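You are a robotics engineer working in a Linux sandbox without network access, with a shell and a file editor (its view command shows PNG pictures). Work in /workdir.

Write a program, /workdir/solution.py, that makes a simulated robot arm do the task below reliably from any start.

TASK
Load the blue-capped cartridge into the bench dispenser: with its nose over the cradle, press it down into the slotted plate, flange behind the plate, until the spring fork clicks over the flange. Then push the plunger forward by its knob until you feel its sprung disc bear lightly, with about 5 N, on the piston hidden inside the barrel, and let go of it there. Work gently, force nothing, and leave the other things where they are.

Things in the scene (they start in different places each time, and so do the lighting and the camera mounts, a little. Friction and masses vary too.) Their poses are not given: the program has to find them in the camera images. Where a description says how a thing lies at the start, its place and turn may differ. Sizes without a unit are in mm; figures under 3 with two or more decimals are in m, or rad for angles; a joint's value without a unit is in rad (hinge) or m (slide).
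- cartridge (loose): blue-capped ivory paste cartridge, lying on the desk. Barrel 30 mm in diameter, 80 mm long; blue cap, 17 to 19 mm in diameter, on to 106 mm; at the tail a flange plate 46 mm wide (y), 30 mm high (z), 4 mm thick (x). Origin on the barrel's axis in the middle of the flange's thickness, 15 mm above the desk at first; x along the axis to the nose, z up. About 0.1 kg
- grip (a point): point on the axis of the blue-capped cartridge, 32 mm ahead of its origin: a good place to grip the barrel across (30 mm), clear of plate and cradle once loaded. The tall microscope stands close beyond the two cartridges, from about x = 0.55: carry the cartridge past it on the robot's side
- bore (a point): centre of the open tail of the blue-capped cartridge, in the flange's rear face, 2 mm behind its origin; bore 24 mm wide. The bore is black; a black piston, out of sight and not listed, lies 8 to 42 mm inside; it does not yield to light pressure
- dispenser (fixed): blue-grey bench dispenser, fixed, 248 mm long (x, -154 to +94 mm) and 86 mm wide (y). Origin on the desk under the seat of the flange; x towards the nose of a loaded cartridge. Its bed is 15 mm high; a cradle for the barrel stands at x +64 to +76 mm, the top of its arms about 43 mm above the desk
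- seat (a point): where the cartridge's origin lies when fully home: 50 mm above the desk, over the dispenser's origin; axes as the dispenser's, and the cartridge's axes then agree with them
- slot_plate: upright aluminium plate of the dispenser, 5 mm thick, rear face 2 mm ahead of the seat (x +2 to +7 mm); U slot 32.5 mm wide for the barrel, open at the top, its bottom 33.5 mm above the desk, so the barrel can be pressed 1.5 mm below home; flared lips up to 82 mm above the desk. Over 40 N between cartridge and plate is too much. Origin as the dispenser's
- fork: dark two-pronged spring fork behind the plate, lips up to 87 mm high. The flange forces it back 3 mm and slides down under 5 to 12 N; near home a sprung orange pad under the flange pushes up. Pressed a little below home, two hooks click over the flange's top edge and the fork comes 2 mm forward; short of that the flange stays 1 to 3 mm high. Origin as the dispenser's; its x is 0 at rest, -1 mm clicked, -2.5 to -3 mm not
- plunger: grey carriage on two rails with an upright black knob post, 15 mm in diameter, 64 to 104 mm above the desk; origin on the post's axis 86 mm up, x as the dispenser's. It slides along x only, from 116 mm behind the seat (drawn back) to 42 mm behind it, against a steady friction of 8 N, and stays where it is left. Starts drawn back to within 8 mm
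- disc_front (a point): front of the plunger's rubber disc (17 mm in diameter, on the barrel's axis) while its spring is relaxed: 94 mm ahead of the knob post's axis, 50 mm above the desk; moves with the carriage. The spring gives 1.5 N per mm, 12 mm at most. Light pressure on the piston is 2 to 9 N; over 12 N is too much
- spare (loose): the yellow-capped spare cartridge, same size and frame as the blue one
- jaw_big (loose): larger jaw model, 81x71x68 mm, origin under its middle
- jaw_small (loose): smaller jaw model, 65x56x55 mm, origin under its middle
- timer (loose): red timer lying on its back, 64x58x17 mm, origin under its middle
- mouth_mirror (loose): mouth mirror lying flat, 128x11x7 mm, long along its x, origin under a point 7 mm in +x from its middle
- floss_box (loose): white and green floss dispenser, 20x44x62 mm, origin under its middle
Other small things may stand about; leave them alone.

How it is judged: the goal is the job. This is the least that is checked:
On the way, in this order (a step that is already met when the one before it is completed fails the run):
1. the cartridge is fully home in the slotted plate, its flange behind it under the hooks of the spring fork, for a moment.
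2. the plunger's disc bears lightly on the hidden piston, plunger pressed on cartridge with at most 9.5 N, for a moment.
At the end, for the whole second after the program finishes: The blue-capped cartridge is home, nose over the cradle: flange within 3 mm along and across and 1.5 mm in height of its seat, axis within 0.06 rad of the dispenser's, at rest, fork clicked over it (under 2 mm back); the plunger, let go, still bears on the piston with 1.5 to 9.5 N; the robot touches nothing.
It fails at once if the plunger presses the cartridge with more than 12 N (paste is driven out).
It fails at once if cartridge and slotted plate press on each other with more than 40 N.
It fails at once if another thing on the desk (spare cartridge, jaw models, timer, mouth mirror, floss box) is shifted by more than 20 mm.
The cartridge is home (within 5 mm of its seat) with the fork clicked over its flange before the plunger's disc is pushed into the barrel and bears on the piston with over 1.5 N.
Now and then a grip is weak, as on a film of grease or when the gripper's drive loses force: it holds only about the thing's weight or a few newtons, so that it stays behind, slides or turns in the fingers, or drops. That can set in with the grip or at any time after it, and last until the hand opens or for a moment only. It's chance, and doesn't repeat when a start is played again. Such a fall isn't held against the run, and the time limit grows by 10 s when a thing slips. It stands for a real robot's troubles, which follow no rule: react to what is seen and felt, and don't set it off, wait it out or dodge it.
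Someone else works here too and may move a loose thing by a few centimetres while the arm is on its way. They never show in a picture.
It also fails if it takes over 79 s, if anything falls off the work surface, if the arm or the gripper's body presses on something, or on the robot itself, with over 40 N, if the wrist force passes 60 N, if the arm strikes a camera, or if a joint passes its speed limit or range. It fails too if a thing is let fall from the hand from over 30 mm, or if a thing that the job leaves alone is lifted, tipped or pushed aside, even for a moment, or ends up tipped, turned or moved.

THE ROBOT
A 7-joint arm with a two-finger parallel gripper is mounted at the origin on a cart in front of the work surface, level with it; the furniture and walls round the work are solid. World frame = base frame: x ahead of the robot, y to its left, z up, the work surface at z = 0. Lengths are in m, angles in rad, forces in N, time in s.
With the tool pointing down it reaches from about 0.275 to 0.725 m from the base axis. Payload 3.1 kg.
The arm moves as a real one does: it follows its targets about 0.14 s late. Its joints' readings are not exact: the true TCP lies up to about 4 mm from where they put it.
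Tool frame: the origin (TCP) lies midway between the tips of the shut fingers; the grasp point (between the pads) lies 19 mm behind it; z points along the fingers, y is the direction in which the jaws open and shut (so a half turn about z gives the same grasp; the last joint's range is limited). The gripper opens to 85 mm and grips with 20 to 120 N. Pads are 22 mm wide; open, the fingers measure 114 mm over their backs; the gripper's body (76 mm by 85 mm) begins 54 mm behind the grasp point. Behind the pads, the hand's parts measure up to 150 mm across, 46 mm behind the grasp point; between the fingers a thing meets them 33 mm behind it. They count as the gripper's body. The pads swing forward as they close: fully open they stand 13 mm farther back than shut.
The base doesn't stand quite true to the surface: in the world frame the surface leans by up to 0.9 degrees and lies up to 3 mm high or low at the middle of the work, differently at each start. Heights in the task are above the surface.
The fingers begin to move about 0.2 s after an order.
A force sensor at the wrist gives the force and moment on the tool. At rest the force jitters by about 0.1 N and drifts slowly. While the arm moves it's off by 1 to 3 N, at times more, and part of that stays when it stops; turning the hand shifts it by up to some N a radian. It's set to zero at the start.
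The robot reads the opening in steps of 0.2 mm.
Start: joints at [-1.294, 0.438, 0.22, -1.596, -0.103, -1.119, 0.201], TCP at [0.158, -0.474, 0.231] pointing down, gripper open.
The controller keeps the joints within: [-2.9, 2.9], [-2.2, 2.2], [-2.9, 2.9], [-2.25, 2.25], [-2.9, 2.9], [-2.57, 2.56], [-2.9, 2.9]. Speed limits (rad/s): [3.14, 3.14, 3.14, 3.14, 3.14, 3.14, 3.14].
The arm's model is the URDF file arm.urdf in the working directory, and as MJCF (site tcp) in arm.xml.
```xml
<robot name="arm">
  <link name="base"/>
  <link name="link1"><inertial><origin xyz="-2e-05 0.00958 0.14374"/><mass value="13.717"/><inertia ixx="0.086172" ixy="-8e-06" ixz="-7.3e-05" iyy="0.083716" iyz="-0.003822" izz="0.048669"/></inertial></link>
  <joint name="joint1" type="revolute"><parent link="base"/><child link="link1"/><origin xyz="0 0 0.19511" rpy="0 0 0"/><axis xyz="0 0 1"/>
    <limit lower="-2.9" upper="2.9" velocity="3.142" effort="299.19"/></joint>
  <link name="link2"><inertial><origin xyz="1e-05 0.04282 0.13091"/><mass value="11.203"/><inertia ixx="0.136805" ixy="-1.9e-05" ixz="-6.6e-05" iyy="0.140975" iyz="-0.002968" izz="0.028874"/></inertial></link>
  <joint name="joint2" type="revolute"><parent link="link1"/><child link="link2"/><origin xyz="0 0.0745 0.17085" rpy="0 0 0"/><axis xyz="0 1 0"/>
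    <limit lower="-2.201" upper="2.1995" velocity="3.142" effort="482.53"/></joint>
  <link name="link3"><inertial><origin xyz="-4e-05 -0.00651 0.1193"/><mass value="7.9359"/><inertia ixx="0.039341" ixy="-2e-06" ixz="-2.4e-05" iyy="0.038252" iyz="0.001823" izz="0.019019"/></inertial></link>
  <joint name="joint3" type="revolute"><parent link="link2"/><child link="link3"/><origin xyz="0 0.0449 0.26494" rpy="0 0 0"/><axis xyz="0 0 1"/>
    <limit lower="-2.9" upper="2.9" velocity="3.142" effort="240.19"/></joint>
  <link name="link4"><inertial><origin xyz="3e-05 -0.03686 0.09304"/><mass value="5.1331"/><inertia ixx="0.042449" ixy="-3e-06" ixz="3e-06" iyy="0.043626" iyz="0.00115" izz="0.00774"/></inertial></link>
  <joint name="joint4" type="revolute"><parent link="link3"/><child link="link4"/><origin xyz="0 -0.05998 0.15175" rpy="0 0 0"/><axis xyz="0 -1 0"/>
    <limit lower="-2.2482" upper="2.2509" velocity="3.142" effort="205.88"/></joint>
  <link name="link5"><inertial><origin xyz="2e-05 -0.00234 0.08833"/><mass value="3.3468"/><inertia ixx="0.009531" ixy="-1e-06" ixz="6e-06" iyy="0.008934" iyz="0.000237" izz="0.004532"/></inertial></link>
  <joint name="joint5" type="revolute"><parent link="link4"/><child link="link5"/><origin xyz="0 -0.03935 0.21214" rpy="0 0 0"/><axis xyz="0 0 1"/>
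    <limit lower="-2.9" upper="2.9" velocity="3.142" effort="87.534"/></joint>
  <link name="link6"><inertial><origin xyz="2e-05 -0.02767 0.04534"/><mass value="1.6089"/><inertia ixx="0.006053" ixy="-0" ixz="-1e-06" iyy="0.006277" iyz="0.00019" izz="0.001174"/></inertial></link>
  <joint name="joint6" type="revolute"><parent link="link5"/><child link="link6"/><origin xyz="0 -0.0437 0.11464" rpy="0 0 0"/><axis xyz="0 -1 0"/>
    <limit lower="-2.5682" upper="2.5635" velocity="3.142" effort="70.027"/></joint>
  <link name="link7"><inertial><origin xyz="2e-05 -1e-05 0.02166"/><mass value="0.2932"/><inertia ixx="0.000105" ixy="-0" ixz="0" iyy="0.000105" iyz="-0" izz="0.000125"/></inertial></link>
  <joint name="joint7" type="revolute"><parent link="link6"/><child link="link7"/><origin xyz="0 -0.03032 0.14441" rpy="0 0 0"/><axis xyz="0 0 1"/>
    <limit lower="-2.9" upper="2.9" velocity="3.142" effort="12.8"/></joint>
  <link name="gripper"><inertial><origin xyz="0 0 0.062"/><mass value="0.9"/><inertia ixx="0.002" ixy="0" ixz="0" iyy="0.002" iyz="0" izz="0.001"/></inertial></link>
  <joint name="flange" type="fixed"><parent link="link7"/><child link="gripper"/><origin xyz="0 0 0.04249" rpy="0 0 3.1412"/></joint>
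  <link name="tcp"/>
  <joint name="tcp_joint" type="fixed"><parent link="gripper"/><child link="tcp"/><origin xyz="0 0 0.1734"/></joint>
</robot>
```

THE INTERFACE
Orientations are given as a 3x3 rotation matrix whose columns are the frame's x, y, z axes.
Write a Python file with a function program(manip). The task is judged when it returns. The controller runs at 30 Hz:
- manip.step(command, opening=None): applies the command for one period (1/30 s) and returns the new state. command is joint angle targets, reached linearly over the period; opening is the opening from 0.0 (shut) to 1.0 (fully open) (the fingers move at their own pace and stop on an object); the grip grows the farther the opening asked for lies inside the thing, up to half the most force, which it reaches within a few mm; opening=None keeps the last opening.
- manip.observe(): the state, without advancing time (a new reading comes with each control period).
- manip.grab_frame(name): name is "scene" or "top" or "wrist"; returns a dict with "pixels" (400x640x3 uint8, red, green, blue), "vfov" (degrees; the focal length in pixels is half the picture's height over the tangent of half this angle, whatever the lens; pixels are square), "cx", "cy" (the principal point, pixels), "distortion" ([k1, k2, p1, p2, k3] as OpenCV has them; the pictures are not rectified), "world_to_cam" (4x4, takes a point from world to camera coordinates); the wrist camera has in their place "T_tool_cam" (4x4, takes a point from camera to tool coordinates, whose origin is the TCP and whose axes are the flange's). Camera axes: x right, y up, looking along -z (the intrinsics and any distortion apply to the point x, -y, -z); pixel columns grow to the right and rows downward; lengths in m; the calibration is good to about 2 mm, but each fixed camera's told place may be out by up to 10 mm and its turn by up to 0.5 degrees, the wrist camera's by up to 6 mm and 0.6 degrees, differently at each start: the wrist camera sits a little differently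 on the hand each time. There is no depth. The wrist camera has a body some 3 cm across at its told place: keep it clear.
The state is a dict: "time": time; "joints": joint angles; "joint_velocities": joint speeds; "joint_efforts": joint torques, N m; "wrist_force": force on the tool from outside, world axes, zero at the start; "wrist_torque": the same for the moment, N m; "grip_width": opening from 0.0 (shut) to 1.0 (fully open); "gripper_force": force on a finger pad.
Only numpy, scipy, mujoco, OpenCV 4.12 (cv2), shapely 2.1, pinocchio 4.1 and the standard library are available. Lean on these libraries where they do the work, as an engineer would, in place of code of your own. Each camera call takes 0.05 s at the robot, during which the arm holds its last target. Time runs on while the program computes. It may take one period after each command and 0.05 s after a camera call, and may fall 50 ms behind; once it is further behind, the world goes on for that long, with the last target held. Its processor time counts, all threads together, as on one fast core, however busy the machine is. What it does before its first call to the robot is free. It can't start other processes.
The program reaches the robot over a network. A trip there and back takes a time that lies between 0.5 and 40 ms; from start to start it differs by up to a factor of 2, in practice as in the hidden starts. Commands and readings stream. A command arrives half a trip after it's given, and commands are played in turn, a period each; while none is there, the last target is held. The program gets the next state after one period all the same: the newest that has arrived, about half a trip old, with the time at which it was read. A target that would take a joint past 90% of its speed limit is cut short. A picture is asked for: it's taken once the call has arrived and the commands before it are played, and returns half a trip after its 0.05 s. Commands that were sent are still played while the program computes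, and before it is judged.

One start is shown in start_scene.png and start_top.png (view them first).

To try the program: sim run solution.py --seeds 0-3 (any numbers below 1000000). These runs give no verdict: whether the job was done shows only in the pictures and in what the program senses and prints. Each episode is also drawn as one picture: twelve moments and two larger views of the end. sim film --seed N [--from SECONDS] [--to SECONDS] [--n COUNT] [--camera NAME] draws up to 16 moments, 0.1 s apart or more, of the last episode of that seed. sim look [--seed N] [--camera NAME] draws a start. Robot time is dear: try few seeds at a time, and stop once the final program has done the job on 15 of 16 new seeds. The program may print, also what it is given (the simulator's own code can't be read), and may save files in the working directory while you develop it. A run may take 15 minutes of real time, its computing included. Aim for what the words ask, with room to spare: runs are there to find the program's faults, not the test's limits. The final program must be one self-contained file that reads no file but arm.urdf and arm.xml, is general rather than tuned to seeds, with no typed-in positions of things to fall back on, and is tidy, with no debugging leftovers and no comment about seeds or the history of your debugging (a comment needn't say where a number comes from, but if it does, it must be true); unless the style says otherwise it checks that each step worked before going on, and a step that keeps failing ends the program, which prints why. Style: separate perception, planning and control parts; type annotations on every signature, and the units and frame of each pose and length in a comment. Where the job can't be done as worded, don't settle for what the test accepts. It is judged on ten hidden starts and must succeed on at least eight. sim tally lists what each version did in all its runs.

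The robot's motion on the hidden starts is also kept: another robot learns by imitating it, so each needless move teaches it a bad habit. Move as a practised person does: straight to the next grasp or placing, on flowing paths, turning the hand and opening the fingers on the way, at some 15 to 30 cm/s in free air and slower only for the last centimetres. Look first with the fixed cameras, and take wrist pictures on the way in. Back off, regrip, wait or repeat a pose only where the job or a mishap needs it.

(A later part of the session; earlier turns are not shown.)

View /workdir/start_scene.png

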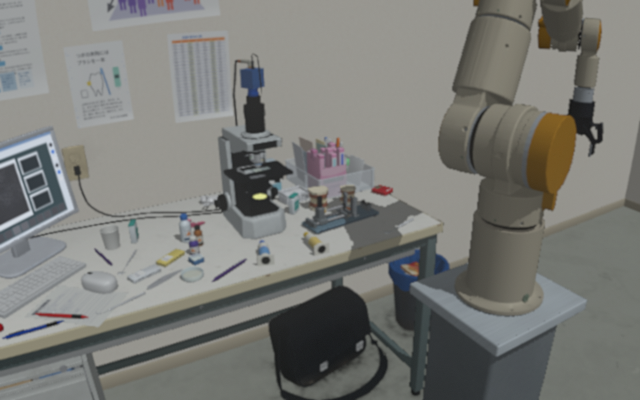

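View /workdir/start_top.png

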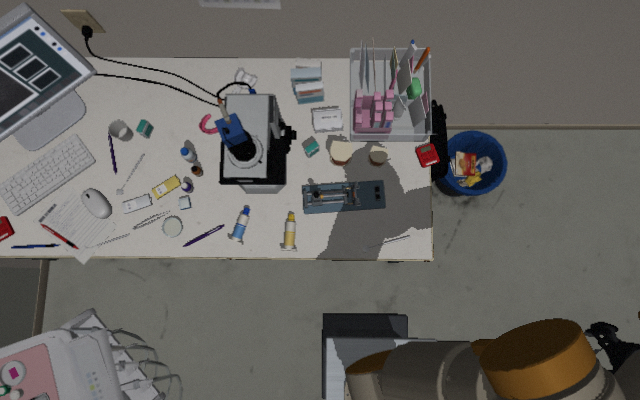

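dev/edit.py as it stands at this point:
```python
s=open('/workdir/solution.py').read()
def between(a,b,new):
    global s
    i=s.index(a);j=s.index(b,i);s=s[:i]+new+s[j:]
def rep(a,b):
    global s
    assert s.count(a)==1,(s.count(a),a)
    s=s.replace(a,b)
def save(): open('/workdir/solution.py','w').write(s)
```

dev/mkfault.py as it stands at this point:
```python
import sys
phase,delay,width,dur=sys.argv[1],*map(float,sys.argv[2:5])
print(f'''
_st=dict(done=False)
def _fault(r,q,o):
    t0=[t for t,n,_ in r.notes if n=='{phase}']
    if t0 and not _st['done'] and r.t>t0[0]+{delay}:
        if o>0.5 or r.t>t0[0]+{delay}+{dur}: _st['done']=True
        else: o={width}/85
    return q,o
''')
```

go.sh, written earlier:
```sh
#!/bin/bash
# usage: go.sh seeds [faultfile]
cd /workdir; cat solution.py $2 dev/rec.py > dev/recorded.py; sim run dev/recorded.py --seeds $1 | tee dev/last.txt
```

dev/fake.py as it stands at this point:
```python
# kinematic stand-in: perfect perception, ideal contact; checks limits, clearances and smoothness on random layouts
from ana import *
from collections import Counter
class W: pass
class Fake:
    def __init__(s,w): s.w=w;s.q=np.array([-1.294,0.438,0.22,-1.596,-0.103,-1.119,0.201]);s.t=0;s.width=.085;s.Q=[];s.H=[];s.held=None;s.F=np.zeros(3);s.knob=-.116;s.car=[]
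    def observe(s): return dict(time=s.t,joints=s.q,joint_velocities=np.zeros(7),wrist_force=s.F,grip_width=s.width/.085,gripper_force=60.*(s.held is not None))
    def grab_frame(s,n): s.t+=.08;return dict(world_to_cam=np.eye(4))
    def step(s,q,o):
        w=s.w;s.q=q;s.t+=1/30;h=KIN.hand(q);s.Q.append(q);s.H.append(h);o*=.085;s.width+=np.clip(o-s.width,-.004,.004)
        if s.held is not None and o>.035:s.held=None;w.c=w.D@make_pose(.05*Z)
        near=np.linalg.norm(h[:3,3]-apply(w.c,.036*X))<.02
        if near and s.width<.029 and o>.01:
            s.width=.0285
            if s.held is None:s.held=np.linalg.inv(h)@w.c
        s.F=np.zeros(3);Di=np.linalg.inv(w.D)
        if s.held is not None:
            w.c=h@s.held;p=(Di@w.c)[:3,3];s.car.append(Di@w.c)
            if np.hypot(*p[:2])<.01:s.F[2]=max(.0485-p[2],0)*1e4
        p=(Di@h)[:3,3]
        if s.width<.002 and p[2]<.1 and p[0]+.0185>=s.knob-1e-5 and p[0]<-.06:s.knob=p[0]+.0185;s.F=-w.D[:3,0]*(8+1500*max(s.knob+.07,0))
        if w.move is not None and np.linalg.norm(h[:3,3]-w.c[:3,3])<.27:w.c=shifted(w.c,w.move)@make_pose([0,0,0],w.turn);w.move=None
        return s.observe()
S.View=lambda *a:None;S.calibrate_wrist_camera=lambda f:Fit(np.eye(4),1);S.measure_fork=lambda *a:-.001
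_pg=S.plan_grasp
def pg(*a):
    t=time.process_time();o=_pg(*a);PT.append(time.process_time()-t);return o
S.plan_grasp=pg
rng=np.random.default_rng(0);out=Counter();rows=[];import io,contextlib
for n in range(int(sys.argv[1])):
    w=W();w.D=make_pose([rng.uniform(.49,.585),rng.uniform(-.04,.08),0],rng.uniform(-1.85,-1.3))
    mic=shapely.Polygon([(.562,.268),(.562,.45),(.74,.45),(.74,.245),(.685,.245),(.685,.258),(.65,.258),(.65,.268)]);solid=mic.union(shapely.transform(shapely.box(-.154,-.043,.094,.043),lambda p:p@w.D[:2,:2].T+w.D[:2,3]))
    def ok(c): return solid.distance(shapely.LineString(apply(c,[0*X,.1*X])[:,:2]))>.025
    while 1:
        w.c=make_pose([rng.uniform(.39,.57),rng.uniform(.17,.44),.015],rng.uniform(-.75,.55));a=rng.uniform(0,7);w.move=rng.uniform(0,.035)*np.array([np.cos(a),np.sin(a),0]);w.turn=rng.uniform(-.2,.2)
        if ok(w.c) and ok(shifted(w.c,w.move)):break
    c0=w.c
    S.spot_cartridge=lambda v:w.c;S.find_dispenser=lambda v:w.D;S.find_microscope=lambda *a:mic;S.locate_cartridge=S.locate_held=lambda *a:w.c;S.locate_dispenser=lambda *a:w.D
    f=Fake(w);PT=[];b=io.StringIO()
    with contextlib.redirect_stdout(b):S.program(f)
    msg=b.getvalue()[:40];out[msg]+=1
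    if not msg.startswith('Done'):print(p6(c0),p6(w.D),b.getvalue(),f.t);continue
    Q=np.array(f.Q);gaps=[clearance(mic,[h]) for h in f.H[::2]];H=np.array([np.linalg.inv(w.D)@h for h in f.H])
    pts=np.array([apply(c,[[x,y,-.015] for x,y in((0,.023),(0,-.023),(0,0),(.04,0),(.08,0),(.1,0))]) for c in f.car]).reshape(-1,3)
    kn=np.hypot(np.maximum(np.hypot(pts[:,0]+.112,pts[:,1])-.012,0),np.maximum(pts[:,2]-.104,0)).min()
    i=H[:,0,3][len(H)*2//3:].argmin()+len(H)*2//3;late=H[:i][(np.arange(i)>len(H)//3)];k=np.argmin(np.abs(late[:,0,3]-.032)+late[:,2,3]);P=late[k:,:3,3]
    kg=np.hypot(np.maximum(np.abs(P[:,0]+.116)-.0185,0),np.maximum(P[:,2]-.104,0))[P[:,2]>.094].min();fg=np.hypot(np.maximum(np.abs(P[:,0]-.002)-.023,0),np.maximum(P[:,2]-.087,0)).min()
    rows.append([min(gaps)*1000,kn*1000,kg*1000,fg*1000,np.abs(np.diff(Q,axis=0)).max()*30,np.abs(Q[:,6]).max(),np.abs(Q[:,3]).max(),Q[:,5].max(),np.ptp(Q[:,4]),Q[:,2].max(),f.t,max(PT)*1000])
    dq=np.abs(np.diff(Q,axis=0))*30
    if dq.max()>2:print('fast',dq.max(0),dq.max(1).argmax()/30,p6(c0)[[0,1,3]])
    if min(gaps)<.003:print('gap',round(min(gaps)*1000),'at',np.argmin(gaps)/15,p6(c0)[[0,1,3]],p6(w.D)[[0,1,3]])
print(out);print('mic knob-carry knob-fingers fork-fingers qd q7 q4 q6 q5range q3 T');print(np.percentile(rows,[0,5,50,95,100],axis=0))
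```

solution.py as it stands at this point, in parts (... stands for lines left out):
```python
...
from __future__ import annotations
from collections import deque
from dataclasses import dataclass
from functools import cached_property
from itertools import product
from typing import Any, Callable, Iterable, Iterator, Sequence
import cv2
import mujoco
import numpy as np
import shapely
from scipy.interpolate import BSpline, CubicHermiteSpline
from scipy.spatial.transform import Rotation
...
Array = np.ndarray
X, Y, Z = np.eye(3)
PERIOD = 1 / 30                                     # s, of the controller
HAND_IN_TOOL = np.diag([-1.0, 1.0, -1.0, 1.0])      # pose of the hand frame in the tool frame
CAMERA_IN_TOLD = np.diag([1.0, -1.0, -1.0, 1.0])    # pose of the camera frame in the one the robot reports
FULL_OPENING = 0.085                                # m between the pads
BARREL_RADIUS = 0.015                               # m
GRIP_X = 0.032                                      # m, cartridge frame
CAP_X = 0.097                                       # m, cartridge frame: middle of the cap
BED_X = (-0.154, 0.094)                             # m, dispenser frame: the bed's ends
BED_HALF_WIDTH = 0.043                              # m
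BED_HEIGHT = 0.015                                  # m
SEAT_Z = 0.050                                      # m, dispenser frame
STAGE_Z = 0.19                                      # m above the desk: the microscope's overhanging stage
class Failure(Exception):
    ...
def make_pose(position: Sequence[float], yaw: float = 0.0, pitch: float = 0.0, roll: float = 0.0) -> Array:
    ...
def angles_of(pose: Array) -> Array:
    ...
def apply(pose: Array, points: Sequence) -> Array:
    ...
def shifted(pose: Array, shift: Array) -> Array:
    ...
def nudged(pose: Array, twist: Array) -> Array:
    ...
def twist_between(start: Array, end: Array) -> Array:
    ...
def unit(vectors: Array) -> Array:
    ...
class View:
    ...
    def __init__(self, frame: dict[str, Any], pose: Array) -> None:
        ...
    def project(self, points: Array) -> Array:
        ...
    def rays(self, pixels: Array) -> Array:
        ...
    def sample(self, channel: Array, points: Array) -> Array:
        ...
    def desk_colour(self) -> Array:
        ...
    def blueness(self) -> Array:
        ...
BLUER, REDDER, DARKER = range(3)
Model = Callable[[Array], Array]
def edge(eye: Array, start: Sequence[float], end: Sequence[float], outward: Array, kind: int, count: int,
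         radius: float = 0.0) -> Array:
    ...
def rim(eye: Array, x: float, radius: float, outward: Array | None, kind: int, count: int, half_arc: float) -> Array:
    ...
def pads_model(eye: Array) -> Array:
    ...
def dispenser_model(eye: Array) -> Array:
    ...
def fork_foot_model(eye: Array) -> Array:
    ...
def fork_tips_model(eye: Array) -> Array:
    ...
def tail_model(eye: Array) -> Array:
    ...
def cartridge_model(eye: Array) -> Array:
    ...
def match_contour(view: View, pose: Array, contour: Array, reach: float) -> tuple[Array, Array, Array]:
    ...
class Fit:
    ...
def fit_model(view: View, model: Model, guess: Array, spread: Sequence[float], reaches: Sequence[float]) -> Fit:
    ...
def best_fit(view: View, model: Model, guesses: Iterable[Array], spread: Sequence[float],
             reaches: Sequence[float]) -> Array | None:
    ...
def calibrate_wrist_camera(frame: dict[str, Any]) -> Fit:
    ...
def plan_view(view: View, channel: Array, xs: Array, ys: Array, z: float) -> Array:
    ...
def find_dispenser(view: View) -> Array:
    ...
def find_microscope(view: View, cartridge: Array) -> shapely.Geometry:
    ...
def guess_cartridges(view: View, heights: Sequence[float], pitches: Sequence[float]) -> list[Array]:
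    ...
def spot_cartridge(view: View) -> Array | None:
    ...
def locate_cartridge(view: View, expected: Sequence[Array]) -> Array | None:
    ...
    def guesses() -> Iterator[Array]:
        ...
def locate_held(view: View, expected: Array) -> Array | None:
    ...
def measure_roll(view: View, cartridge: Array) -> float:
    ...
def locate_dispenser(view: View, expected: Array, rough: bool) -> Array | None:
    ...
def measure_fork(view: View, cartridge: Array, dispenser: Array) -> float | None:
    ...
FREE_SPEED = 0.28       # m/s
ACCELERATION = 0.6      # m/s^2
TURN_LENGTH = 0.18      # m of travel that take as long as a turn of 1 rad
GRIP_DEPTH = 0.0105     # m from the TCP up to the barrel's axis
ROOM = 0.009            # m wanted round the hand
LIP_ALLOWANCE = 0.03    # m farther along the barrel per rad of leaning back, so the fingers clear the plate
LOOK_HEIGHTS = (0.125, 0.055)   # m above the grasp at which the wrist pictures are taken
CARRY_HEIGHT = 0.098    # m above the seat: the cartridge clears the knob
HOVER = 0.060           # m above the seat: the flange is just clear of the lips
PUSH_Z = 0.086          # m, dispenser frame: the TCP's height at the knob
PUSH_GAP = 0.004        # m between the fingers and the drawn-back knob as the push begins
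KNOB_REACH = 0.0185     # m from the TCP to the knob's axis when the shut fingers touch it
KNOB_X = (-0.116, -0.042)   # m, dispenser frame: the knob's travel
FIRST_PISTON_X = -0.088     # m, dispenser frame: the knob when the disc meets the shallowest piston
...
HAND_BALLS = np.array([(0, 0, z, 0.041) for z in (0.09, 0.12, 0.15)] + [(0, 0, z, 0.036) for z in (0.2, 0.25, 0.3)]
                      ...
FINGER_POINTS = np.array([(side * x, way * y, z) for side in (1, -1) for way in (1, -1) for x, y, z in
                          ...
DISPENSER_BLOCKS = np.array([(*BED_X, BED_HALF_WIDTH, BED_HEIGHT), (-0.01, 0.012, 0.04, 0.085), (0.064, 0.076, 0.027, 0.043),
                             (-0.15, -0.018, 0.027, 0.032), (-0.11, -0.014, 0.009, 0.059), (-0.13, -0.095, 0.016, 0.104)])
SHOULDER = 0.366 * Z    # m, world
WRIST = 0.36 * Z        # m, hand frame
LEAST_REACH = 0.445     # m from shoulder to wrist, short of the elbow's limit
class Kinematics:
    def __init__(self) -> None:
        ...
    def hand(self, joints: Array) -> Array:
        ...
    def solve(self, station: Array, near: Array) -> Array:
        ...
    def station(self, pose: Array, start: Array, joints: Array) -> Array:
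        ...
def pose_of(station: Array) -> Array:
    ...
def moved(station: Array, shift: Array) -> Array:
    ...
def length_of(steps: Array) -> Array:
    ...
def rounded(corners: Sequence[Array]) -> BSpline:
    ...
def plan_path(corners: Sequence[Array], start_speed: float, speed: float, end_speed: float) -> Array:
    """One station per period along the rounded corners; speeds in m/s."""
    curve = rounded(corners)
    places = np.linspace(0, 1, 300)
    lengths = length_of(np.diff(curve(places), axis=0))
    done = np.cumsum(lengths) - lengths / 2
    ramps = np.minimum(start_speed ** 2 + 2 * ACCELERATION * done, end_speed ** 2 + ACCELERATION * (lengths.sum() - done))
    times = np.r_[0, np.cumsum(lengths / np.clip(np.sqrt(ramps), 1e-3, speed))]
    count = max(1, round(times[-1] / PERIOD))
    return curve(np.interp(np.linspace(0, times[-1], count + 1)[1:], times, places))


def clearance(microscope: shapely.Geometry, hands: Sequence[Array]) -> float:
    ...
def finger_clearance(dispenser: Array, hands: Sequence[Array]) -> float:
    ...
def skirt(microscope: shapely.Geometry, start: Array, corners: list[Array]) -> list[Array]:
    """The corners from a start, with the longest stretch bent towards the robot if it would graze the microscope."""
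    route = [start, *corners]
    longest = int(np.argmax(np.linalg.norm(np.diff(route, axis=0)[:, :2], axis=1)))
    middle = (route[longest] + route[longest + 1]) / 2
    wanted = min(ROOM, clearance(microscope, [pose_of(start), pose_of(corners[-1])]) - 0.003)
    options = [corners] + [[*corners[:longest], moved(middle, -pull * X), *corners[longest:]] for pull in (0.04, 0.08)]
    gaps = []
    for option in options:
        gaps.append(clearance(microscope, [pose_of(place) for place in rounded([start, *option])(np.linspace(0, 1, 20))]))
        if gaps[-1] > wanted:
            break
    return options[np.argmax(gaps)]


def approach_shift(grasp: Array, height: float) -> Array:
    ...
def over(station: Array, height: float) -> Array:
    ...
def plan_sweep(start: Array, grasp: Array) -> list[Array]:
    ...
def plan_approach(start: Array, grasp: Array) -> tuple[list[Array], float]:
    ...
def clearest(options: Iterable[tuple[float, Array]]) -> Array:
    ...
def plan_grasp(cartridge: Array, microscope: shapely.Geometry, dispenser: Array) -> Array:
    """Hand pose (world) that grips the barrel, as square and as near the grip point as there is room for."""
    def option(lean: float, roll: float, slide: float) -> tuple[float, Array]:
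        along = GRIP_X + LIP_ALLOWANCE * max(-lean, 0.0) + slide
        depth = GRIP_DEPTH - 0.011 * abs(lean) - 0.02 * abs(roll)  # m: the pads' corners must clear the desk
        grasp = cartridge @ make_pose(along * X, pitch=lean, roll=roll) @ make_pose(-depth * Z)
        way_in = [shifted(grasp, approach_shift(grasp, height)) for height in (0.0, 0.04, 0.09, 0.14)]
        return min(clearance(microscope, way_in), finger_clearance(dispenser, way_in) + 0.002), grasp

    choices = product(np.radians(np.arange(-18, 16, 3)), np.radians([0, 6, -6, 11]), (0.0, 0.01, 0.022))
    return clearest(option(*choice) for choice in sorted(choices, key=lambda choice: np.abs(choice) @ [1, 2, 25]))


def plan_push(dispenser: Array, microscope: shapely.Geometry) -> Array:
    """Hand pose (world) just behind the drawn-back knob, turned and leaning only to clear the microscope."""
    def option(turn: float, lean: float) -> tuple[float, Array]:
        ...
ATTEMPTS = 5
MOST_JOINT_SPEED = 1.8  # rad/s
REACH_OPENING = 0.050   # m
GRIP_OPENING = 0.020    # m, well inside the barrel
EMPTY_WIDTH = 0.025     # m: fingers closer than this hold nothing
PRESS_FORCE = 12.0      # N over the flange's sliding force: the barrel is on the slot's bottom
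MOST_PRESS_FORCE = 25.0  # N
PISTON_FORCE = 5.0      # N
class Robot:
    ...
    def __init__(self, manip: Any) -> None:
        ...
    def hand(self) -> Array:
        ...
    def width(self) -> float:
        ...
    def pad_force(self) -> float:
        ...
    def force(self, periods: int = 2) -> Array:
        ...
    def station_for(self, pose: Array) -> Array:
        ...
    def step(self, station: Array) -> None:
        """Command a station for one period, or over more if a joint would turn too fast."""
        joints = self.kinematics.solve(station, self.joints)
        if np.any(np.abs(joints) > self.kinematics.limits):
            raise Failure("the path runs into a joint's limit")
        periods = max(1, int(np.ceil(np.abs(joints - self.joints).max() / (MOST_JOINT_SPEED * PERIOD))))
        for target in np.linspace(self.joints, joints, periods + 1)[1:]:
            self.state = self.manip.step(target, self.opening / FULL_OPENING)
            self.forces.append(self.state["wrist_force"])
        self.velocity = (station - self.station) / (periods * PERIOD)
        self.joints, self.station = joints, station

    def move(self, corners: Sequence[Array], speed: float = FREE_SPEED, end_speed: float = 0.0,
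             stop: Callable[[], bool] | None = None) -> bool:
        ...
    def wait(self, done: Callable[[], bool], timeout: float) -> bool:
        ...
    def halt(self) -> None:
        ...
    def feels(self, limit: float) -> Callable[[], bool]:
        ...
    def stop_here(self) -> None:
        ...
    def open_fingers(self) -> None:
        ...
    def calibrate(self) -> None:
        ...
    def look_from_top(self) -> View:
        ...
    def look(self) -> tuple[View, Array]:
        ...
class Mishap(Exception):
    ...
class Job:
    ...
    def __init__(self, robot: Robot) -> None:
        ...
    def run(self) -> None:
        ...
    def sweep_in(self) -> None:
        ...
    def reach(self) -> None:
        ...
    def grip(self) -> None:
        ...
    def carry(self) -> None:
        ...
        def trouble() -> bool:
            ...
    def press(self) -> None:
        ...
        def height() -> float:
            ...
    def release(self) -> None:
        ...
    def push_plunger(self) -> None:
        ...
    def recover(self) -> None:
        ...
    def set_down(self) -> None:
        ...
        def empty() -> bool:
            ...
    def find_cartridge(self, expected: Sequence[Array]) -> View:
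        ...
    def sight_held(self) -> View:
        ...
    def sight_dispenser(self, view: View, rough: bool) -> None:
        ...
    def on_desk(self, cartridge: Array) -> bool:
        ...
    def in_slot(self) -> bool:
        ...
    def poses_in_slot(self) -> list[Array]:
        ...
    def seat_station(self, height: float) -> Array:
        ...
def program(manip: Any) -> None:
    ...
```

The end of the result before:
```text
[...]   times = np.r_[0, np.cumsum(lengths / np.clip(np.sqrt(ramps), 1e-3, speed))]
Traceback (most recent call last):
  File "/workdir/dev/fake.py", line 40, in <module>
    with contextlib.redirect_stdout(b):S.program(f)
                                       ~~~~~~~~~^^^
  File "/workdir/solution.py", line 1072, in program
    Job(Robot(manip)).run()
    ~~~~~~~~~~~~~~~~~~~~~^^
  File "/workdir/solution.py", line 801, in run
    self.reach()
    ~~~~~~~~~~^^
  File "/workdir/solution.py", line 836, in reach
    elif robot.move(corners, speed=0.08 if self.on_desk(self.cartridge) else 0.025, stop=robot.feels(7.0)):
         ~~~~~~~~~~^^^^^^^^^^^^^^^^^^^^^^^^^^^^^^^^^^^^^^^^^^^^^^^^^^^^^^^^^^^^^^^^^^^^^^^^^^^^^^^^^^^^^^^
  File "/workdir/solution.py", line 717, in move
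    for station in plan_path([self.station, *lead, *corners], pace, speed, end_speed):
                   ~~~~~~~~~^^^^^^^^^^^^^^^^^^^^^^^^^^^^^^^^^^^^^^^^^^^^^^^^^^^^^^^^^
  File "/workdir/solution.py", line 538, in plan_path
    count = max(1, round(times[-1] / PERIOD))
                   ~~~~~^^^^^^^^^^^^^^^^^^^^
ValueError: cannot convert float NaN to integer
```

```bash
cd /workdir/dev; wc -l ../solution.py; python3 - <<'E'
from edit import *
rep("lengths / np.clip(np.sqrt(ramps), 1e-3, speed))]","lengths / np.sqrt(np.clip(ramps, 1e-6, speed ** 2)))]")
rep('''    choices = product(np.radians(np.arange(-18, 16, 3)), np.radians([0, 6, -6, 11]), (0.0, 0.01, 0.022))
''','''    propped_up = twist_between(dispenser, cartridge)[2] > 0.03  # then any hold will do to get it off the dispenser
    choices = product(np.radians(np.arange(-18, 16, 3)), np.radians([0, 6, -6, 11]), (0, 0.01, 0.022) if propped_up else [0])
''')
save()
t=open('fake.py').read().replace("b.getvalue(),f.t);","b.getvalue(),f.t,np.array(f.Q)[-30::5]);");open('fake.py','w').write(t)
E
python3 fake.py 300
```

```text
1074 ../solution.py
gap 2 at 5.533333333333333 [561.72 226.23 -10.57] [ 568.08  -18.55 -100.32]
gap 3 at 11.2 [393.57 305.94 -12.11] [582.83  79.72 -82.1 ]
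[536.51 247.29  15.   -18.43   0.     0.  ] [551.48 -23.1    0.   -81.78   0.     0.  ] Stopped: the path runs into a joint's limit
 3.5066666666666646 [[-0.05  0.46  0.22 -1.65 -0.12 -1.05 -1.36]
 [ 0.03  0.44  0.28 -1.7  -0.18 -0.99 -1.44]
 [ 0.07  0.41  0.36 -1.81 -0.27 -0.89 -1.49]
 [ 0.09  0.37  0.45 -1.95 -0.39 -0.77 -1.52]
 [ 0.09  0.35  0.54 -2.08 -0.53 -0.63 -1.52]
 [ 0.06  0.36  0.62 -2.18 -0.73 -0.5  -1.48]]
gap 0 at 4.066666666666666 [445.79 200.44   5.56] [505.28  20.6  -81.28]
gap -12 at 10.066666666666666 [538.74 220.92  -4.35] [ 513.64   -9.91 -104.17]
Counter({'Done: the fork has clicked and the disc ': 299, "Stopped: the path runs into a joint's li": 1})
mic knob-carry knob-fingers fork-fingers qd q7 q4 q6 q5range q3 T
[[-12.05  19.1   11.09   5.11   0.65   1.33   1.78  -0.9    0.16   0.22  17.47   0.67]
 [  7.99  24.11  11.5    7.09   0.66   1.64   1.8   -0.77   0.18   0.22  17.74   0.8 ]
 [ 19.28  28.59  12.23   7.12   0.95   2.24   1.87  -0.64   0.2    0.22  18.27   1.11]
 [ 40.44  52.05  13.36   7.33   1.43   2.77   1.98  -0.49   0.6    0.5   18.97   8.44]
 [ 49.28  69.21  13.86  18.68   1.79   2.87   2.21  -0.28   1.3    0.72  19.34  26.46]]
```

```bash
cd /workdir/dev; python3 - <<'E'
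from edit import *
rep('''        joints = self.kinematics.solve(station, self.joints)
        if np.any(np.abs(joints) > self.kinematics.limits):
''','''        wanted = self.kinematics.solve(station, self.joints)
        joints = np.clip(wanted, -self.kinematics.limits, self.kinematics.limits)
        if np.abs(wanted - joints).max() > 0.06:
''')
rep('''moved(middle, -pull * X), *corners[longest:]] for pull in (0.04, 0.08)]''','''moved(middle, bend * X), *corners[longest:]]
                           for bend in (-0.04, -0.08, 0.03)]''')
rep("with the longest stretch bent towards the robot if it would graze the microscope.","with the longest stretch bent if it would leave the hand too little room.")
save()
t=open('fake.py').read().replace("gaps=[clearance(mic,[h]) for h in f.H[::2]];","S.LEAST_REACH=0;gaps=[clearance(mic,[h]) for h in f.H[::2]];S.LEAST_REACH=.445;");open('fake.py','w').write(t)
E
python3 fake.py 300; sed -n 1,420p ../solution.py | grep -n '^def \|^class ' | awk '{print $2}' | cut -d'(' -f1 | sort | uniq -d; grep -c . ../solution.py; grep -n '^class \|^# [A-Z][a-z]*$' ../solution.py
```

```bash
cd /workdir; for a in "8 carry 1.5 33 0.25" "9 carry 1.7 33 0.25" "11 carry 1.2 33 0.25"; do set -- $a; python3 dev/mkfault.py $2 $3 $4 $5 > dev/f.py; dev/go.sh $1 dev/f.py; python3 dev/summ.py; python3 dev/ana.py $1 5 | tail -1; echo; cp pics/m.png pics/m$1.png;cp pics/p.png pics/p$1.png; done
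```

```text
gap 2 at 5.533333333333333 [561.72 226.23 -10.57] [ 568.08  -18.55 -100.32]
gap 3 at 11.2 [393.57 305.94 -12.11] [582.83  79.72 -82.1 ]
gap 0 at 4.066666666666666 [445.79 200.44   5.56] [505.28  20.6  -81.28]
gap -4 at 4.066666666666666 [538.74 220.92  -4.35] [ 513.64   -9.91 -104.17]
Counter({'Done: the fork has clicked and the disc ': 300})
mic knob-carry knob-fingers fork-fingers qd q7 q4 q6 q5range q3 T
[[-4.41 19.1  11.09  5.11  0.65  1.33  1.78 -0.9   0.16  0.22 17.47  0.92]
 [ 8.18 24.12 11.5   7.08  0.66  1.64  1.8  -0.77  0.18  0.22 17.74  0.97]
 [22.86 28.61 12.23  7.12  0.96  2.24  1.87 -0.64  0.2   0.22 18.29  1.18]
 [58.33 52.01 13.36  7.23  1.43  2.77  1.98 -0.48  0.62  0.5  18.97  8.19]
 [92.68 69.21 13.86 18.68  1.79  2.87  2.23 -0.28  1.3   0.72 19.34 29.83]]
892
45:class Failure(Exception):
50:# Geometry
97:# Perception
100:class View:
257:class Fit:
425:# Planning
459:class Kinematics:
651:# Control
664:class Robot:
778:class Mishap(Exception):
782:class Job:
```

```text
seed 8: ran (26.94 s, 0.78 s of it while the program computed)
  peaks (forces smoothed over 0.04 s; joint_speed as a share of its limit): {'wrist_N': 18.64, 'joint_speed': 0.44}; upsets: ['cartridge was moved 16 mm at 3.6 s']
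  printed:
    Trying again: the grip gave way, or the cartridge struck something, on the way.
    Done: the fork has clicked and the disc bears on the piston with about 4.7 N.
    REC 19188938
seed 8 drawn, picture: /workdir/pics/film_30_8.png
1 run
seed 8 19188938 T 25.5 lean [-12] push [array([ 0., -0.])] fork [-1.11]
   sup p1.00 c0.79 c0.31 c0.31 c0.44 c0.32 d0.90 d0.84 c0.98 c0.95 t0.98 c0.00 c0.20 c0.15 c0.14 c0.19 c0.18 c0.18 c0.20 c0.26 c0.00 c0.22 c0.21 c0.24 c0.15 c0.24 c0.16 c0.16 c1.00 c0.98 c0.99 t1.00 t1.00 d0.76 c0.85 f0.83 f1.00
   disp1->2 [ 4.92 -3.36  0.48 -0.93 -0.01 -0.  ] tilt [-0.37  0.11]
   cart z [np.float64(14.1), np.float64(16.5), np.float64(17.4), np.float64(13.6), np.float64(15.7), np.float64(52.4)] moved [23, 2, 181, 1, 1, 194] last [ 0.94  0.78 52.38 -0.22  0.34 -0.  ]
   held [array([-39.91,   0.91,  17.16,  17.62]), array([-37.12,   0.13,  16.01,  11.69]), array([-37.21,   0.12,  16.02,  11.7 ])]
   press 2.1s min [-2.63 -5.19 -0.63] max [ 5.81  0.97 19.34] tcp z 0.0406
   push 6.6s friction 8.1 peak extra 5.1 knob -77.3 transit|F| 3.4 side [ 4.01 11.35]
0.27 sweep_in  | 3.00 /sweep_in  | 3.00 reach  | 5.75 /reach  | 5.75 grip  | 6.28 /grip  | 6.28 carry  | 8.37 recover  | 9.07 poses_in_slot  | 9.07 /poses_in_slot  | 10.23 /recover  | 10.23 reach  | 12.99 /reach  | 12.99 grip  | 13.53 /grip  | 13.53 carry  | 16.00 /carry  | 16.00 press  | 18.13 /press  | 18.13 release  | 18.77 poses_in_slot  | 18.77 /poses_in_slot  | 18.85 /release  | 18.85 push_plunger  | 25.48 /push_plunger  | 
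seed 9: ran (32.13 s, 0.45 s of it while the program computed)
  peaks (forces smoothed over 0.04 s; joint_speed as a share of its limit): {'wrist_N': 19.39, 'joint_speed': 0.47}; upsets: ['cartridge was moved 22 mm at 3.5 s']
  printed:
    Trying again: the grip gave way, or the cartridge struck something, on the way.
    Trying again: the fork has not clicked.
    Done: the fork has clicked and the disc bears on the piston with about 4.7 N.
    REC 19360494
seed 9 drawn, picture: /workdir/pics/film_31_9.png
1 run
seed 9 19360494 T 30.7 lean [2] push [array([-0., -0.])] fork [-3.85, -1.09]
   sup p0.98 c0.77 c0.44 c0.24 d0.96 d0.86 c0.22 c0.95 c1.00 t0.91 c0.00 c0.52 c0.52 c0.50 c0.49 c0.52 c0.35 c0.14 c0.16 c0.23 c0.24 c0.75 t0.97 t0.97 d0.79 c0.83 f0.83 f0.56 c0.83 f0.89 f0.88
   disp1->2 [ 2.65 -1.12  1.64 -0.19 -0.01  0.  ] tilt [-0.17 -0.87]
   cart z [np.float64(13.6), np.float64(13.8), np.float64(92.2), np.float64(53.6), np.float64(50.5)] moved [33, 1, 189, 19, 1] last [ 1.26  0.07 50.5  -0.26 -0.13  0.  ]
   held [array([-31.94,   0.23,  10.51,  -0.13]), array([-47.04,  -0.04,  16.46,  11.11]), array([-47.09,  -0.09,  16.45,  11.11])]
   press 2.0s min [-6.17 -6.04 -0.61] max [ 7.7   0.89 18.77] tcp z 0.0427
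   press 1.6s min [-11.57  -4.84  -1.23] max [ 0.34  3.98 14.33] tcp z 0.0389
   push 9.2s friction 7.3 peak extra 4.8 knob -55.3 transit|F| 5.0 side [3.41 9.73]
0.12 sweep_in  | 2.99 /sweep_in  | 2.99 reach  | 5.30 /reach  | 5.30 grip  | 5.83 /grip  | 5.83 carry  | 8.10 recover  | 8.80 poses_in_slot  | 8.80 /poses_in_slot  | 8.87 /recover  | 8.87 reach  | 11.64 /reach  | 11.64 grip  | 12.18 /grip  | 12.18 carry  | 13.99 /carry  | 13.99 press  | 15.96 /press  | 15.96 release  | 16.59 poses_in_slot  | 16.59 /poses_in_slot  | 16.67 recover  | 16.67 /recover  | 16.67 reach  | 18.70 /reach  | 18.70 grip  | 19.23 /grip  | 19.23 press  | 20.83 /press  | 20.83 release  | 21.47 poses_in_slot  | 21.47 /poses_in_slot  | 21.53 /release  | 21.53 push_plunger  | 30.73 /push_plunger  | 
seed 11: ran (38.58 s, 0.55 s of it while the program computed)
  peaks (forces smoothed over 0.04 s; joint_speed as a share of its limit): {'wrist_N': 25.29, 'joint_speed': 0.51}
  printed:
    Trying again: the grip gave way, or the cartridge struck something, on the way.
    Trying again: the cartridge did not enter the slot.
    Done: the fork has clicked and the disc bears on the piston with about 4.7 N.
    REC 19475018
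seed 11 drawn, picture: /workdir/pics/film_32_11.png
1 run
seed 11 19475018 T 37.3 lean [-1] push [array([-0., 20.])] fork [-1.27]
   sup p0.98 c0.80 c0.33 d0.91 d0.77 c1.00 c1.00 t0.95 c0.00 c0.24 c0.25 c0.17 c0.26 c0.18 c0.17 c0.14 c0.92 c0.91 c0.93 t0.93 t0.93 d0.62 c0.00 c0.12 c0.12 c0.17 c0.84 t0.93 t0.93 d0.76 c0.71 c0.70 c0.70 c0.20 c0.24 c0.26 c0.21 c0.11 c0.14 c0.12 c0.10 c0.14 f1.00 f0.69
   disp1->2 [ 6.19 -0.7   3.62 -0.49  0.05  0.01] tilt [-1.15  0.76]
   cart z [np.float64(15.5), np.float64(17.6), np.float64(17.5), np.float64(16.4), np.float64(16.5), np.float64(19.7), np.float64(52.5)] moved [18, 3, 188, 4, 2, 179, 241] last [ 1.32  0.24 52.48 -0.15  0.66 -0.  ]
   held [array([-34.08,   0.13,  13.47,   2.64]), array([-31.13,   0.36,   3.61,  -9.49]), array([-31.19,   0.05,   4.48,  -4.74]), array([-31.2 ,  -0.15,  10.57,  -0.09]), array([-31.16,  -0.09,  10.66,  -0.03])]
   press 12.0s min [-3.22 -7.09 -3.03] max [ 6.09  2.45 25.7 ] tcp z 0.0053
   push 7.2s friction 8.2 peak extra 4.9 knob -72.6 transit|F| 3.0 side [3.67 9.8 ]
0.14 sweep_in  | 2.87 /sweep_in  | 2.87 reach  | 6.63 /reach  | 6.63 grip  | 7.17 /grip  | 7.17 carry  | 8.95 recover  | 9.78 poses_in_slot  | 9.78 /poses_in_slot  | 9.87 /recover  | 9.87 reach  | 14.09 /reach  | 14.09 grip  | 14.62 /grip  | 14.62 carry  | 17.32 /carry  | 17.32 press  | 17.96 recover  | 18.04 set_down  | 23.27 /set_down  | 23.57 poses_in_slot  | 23.57 /poses_in_slot  | 23.65 /recover  | 23.65 reach  | 23.85 /reach  | 23.85 grip  | 24.38 /grip  | 24.38 carry  | 27.22 /carry  | 27.22 press  | 29.32 /press  | 29.32 release  | 29.95 poses_in_slot  | 29.95 /poses_in_slot  | 30.03 /release  | 30.03 push_plunger  | 37.26 /push_plunger  |
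```

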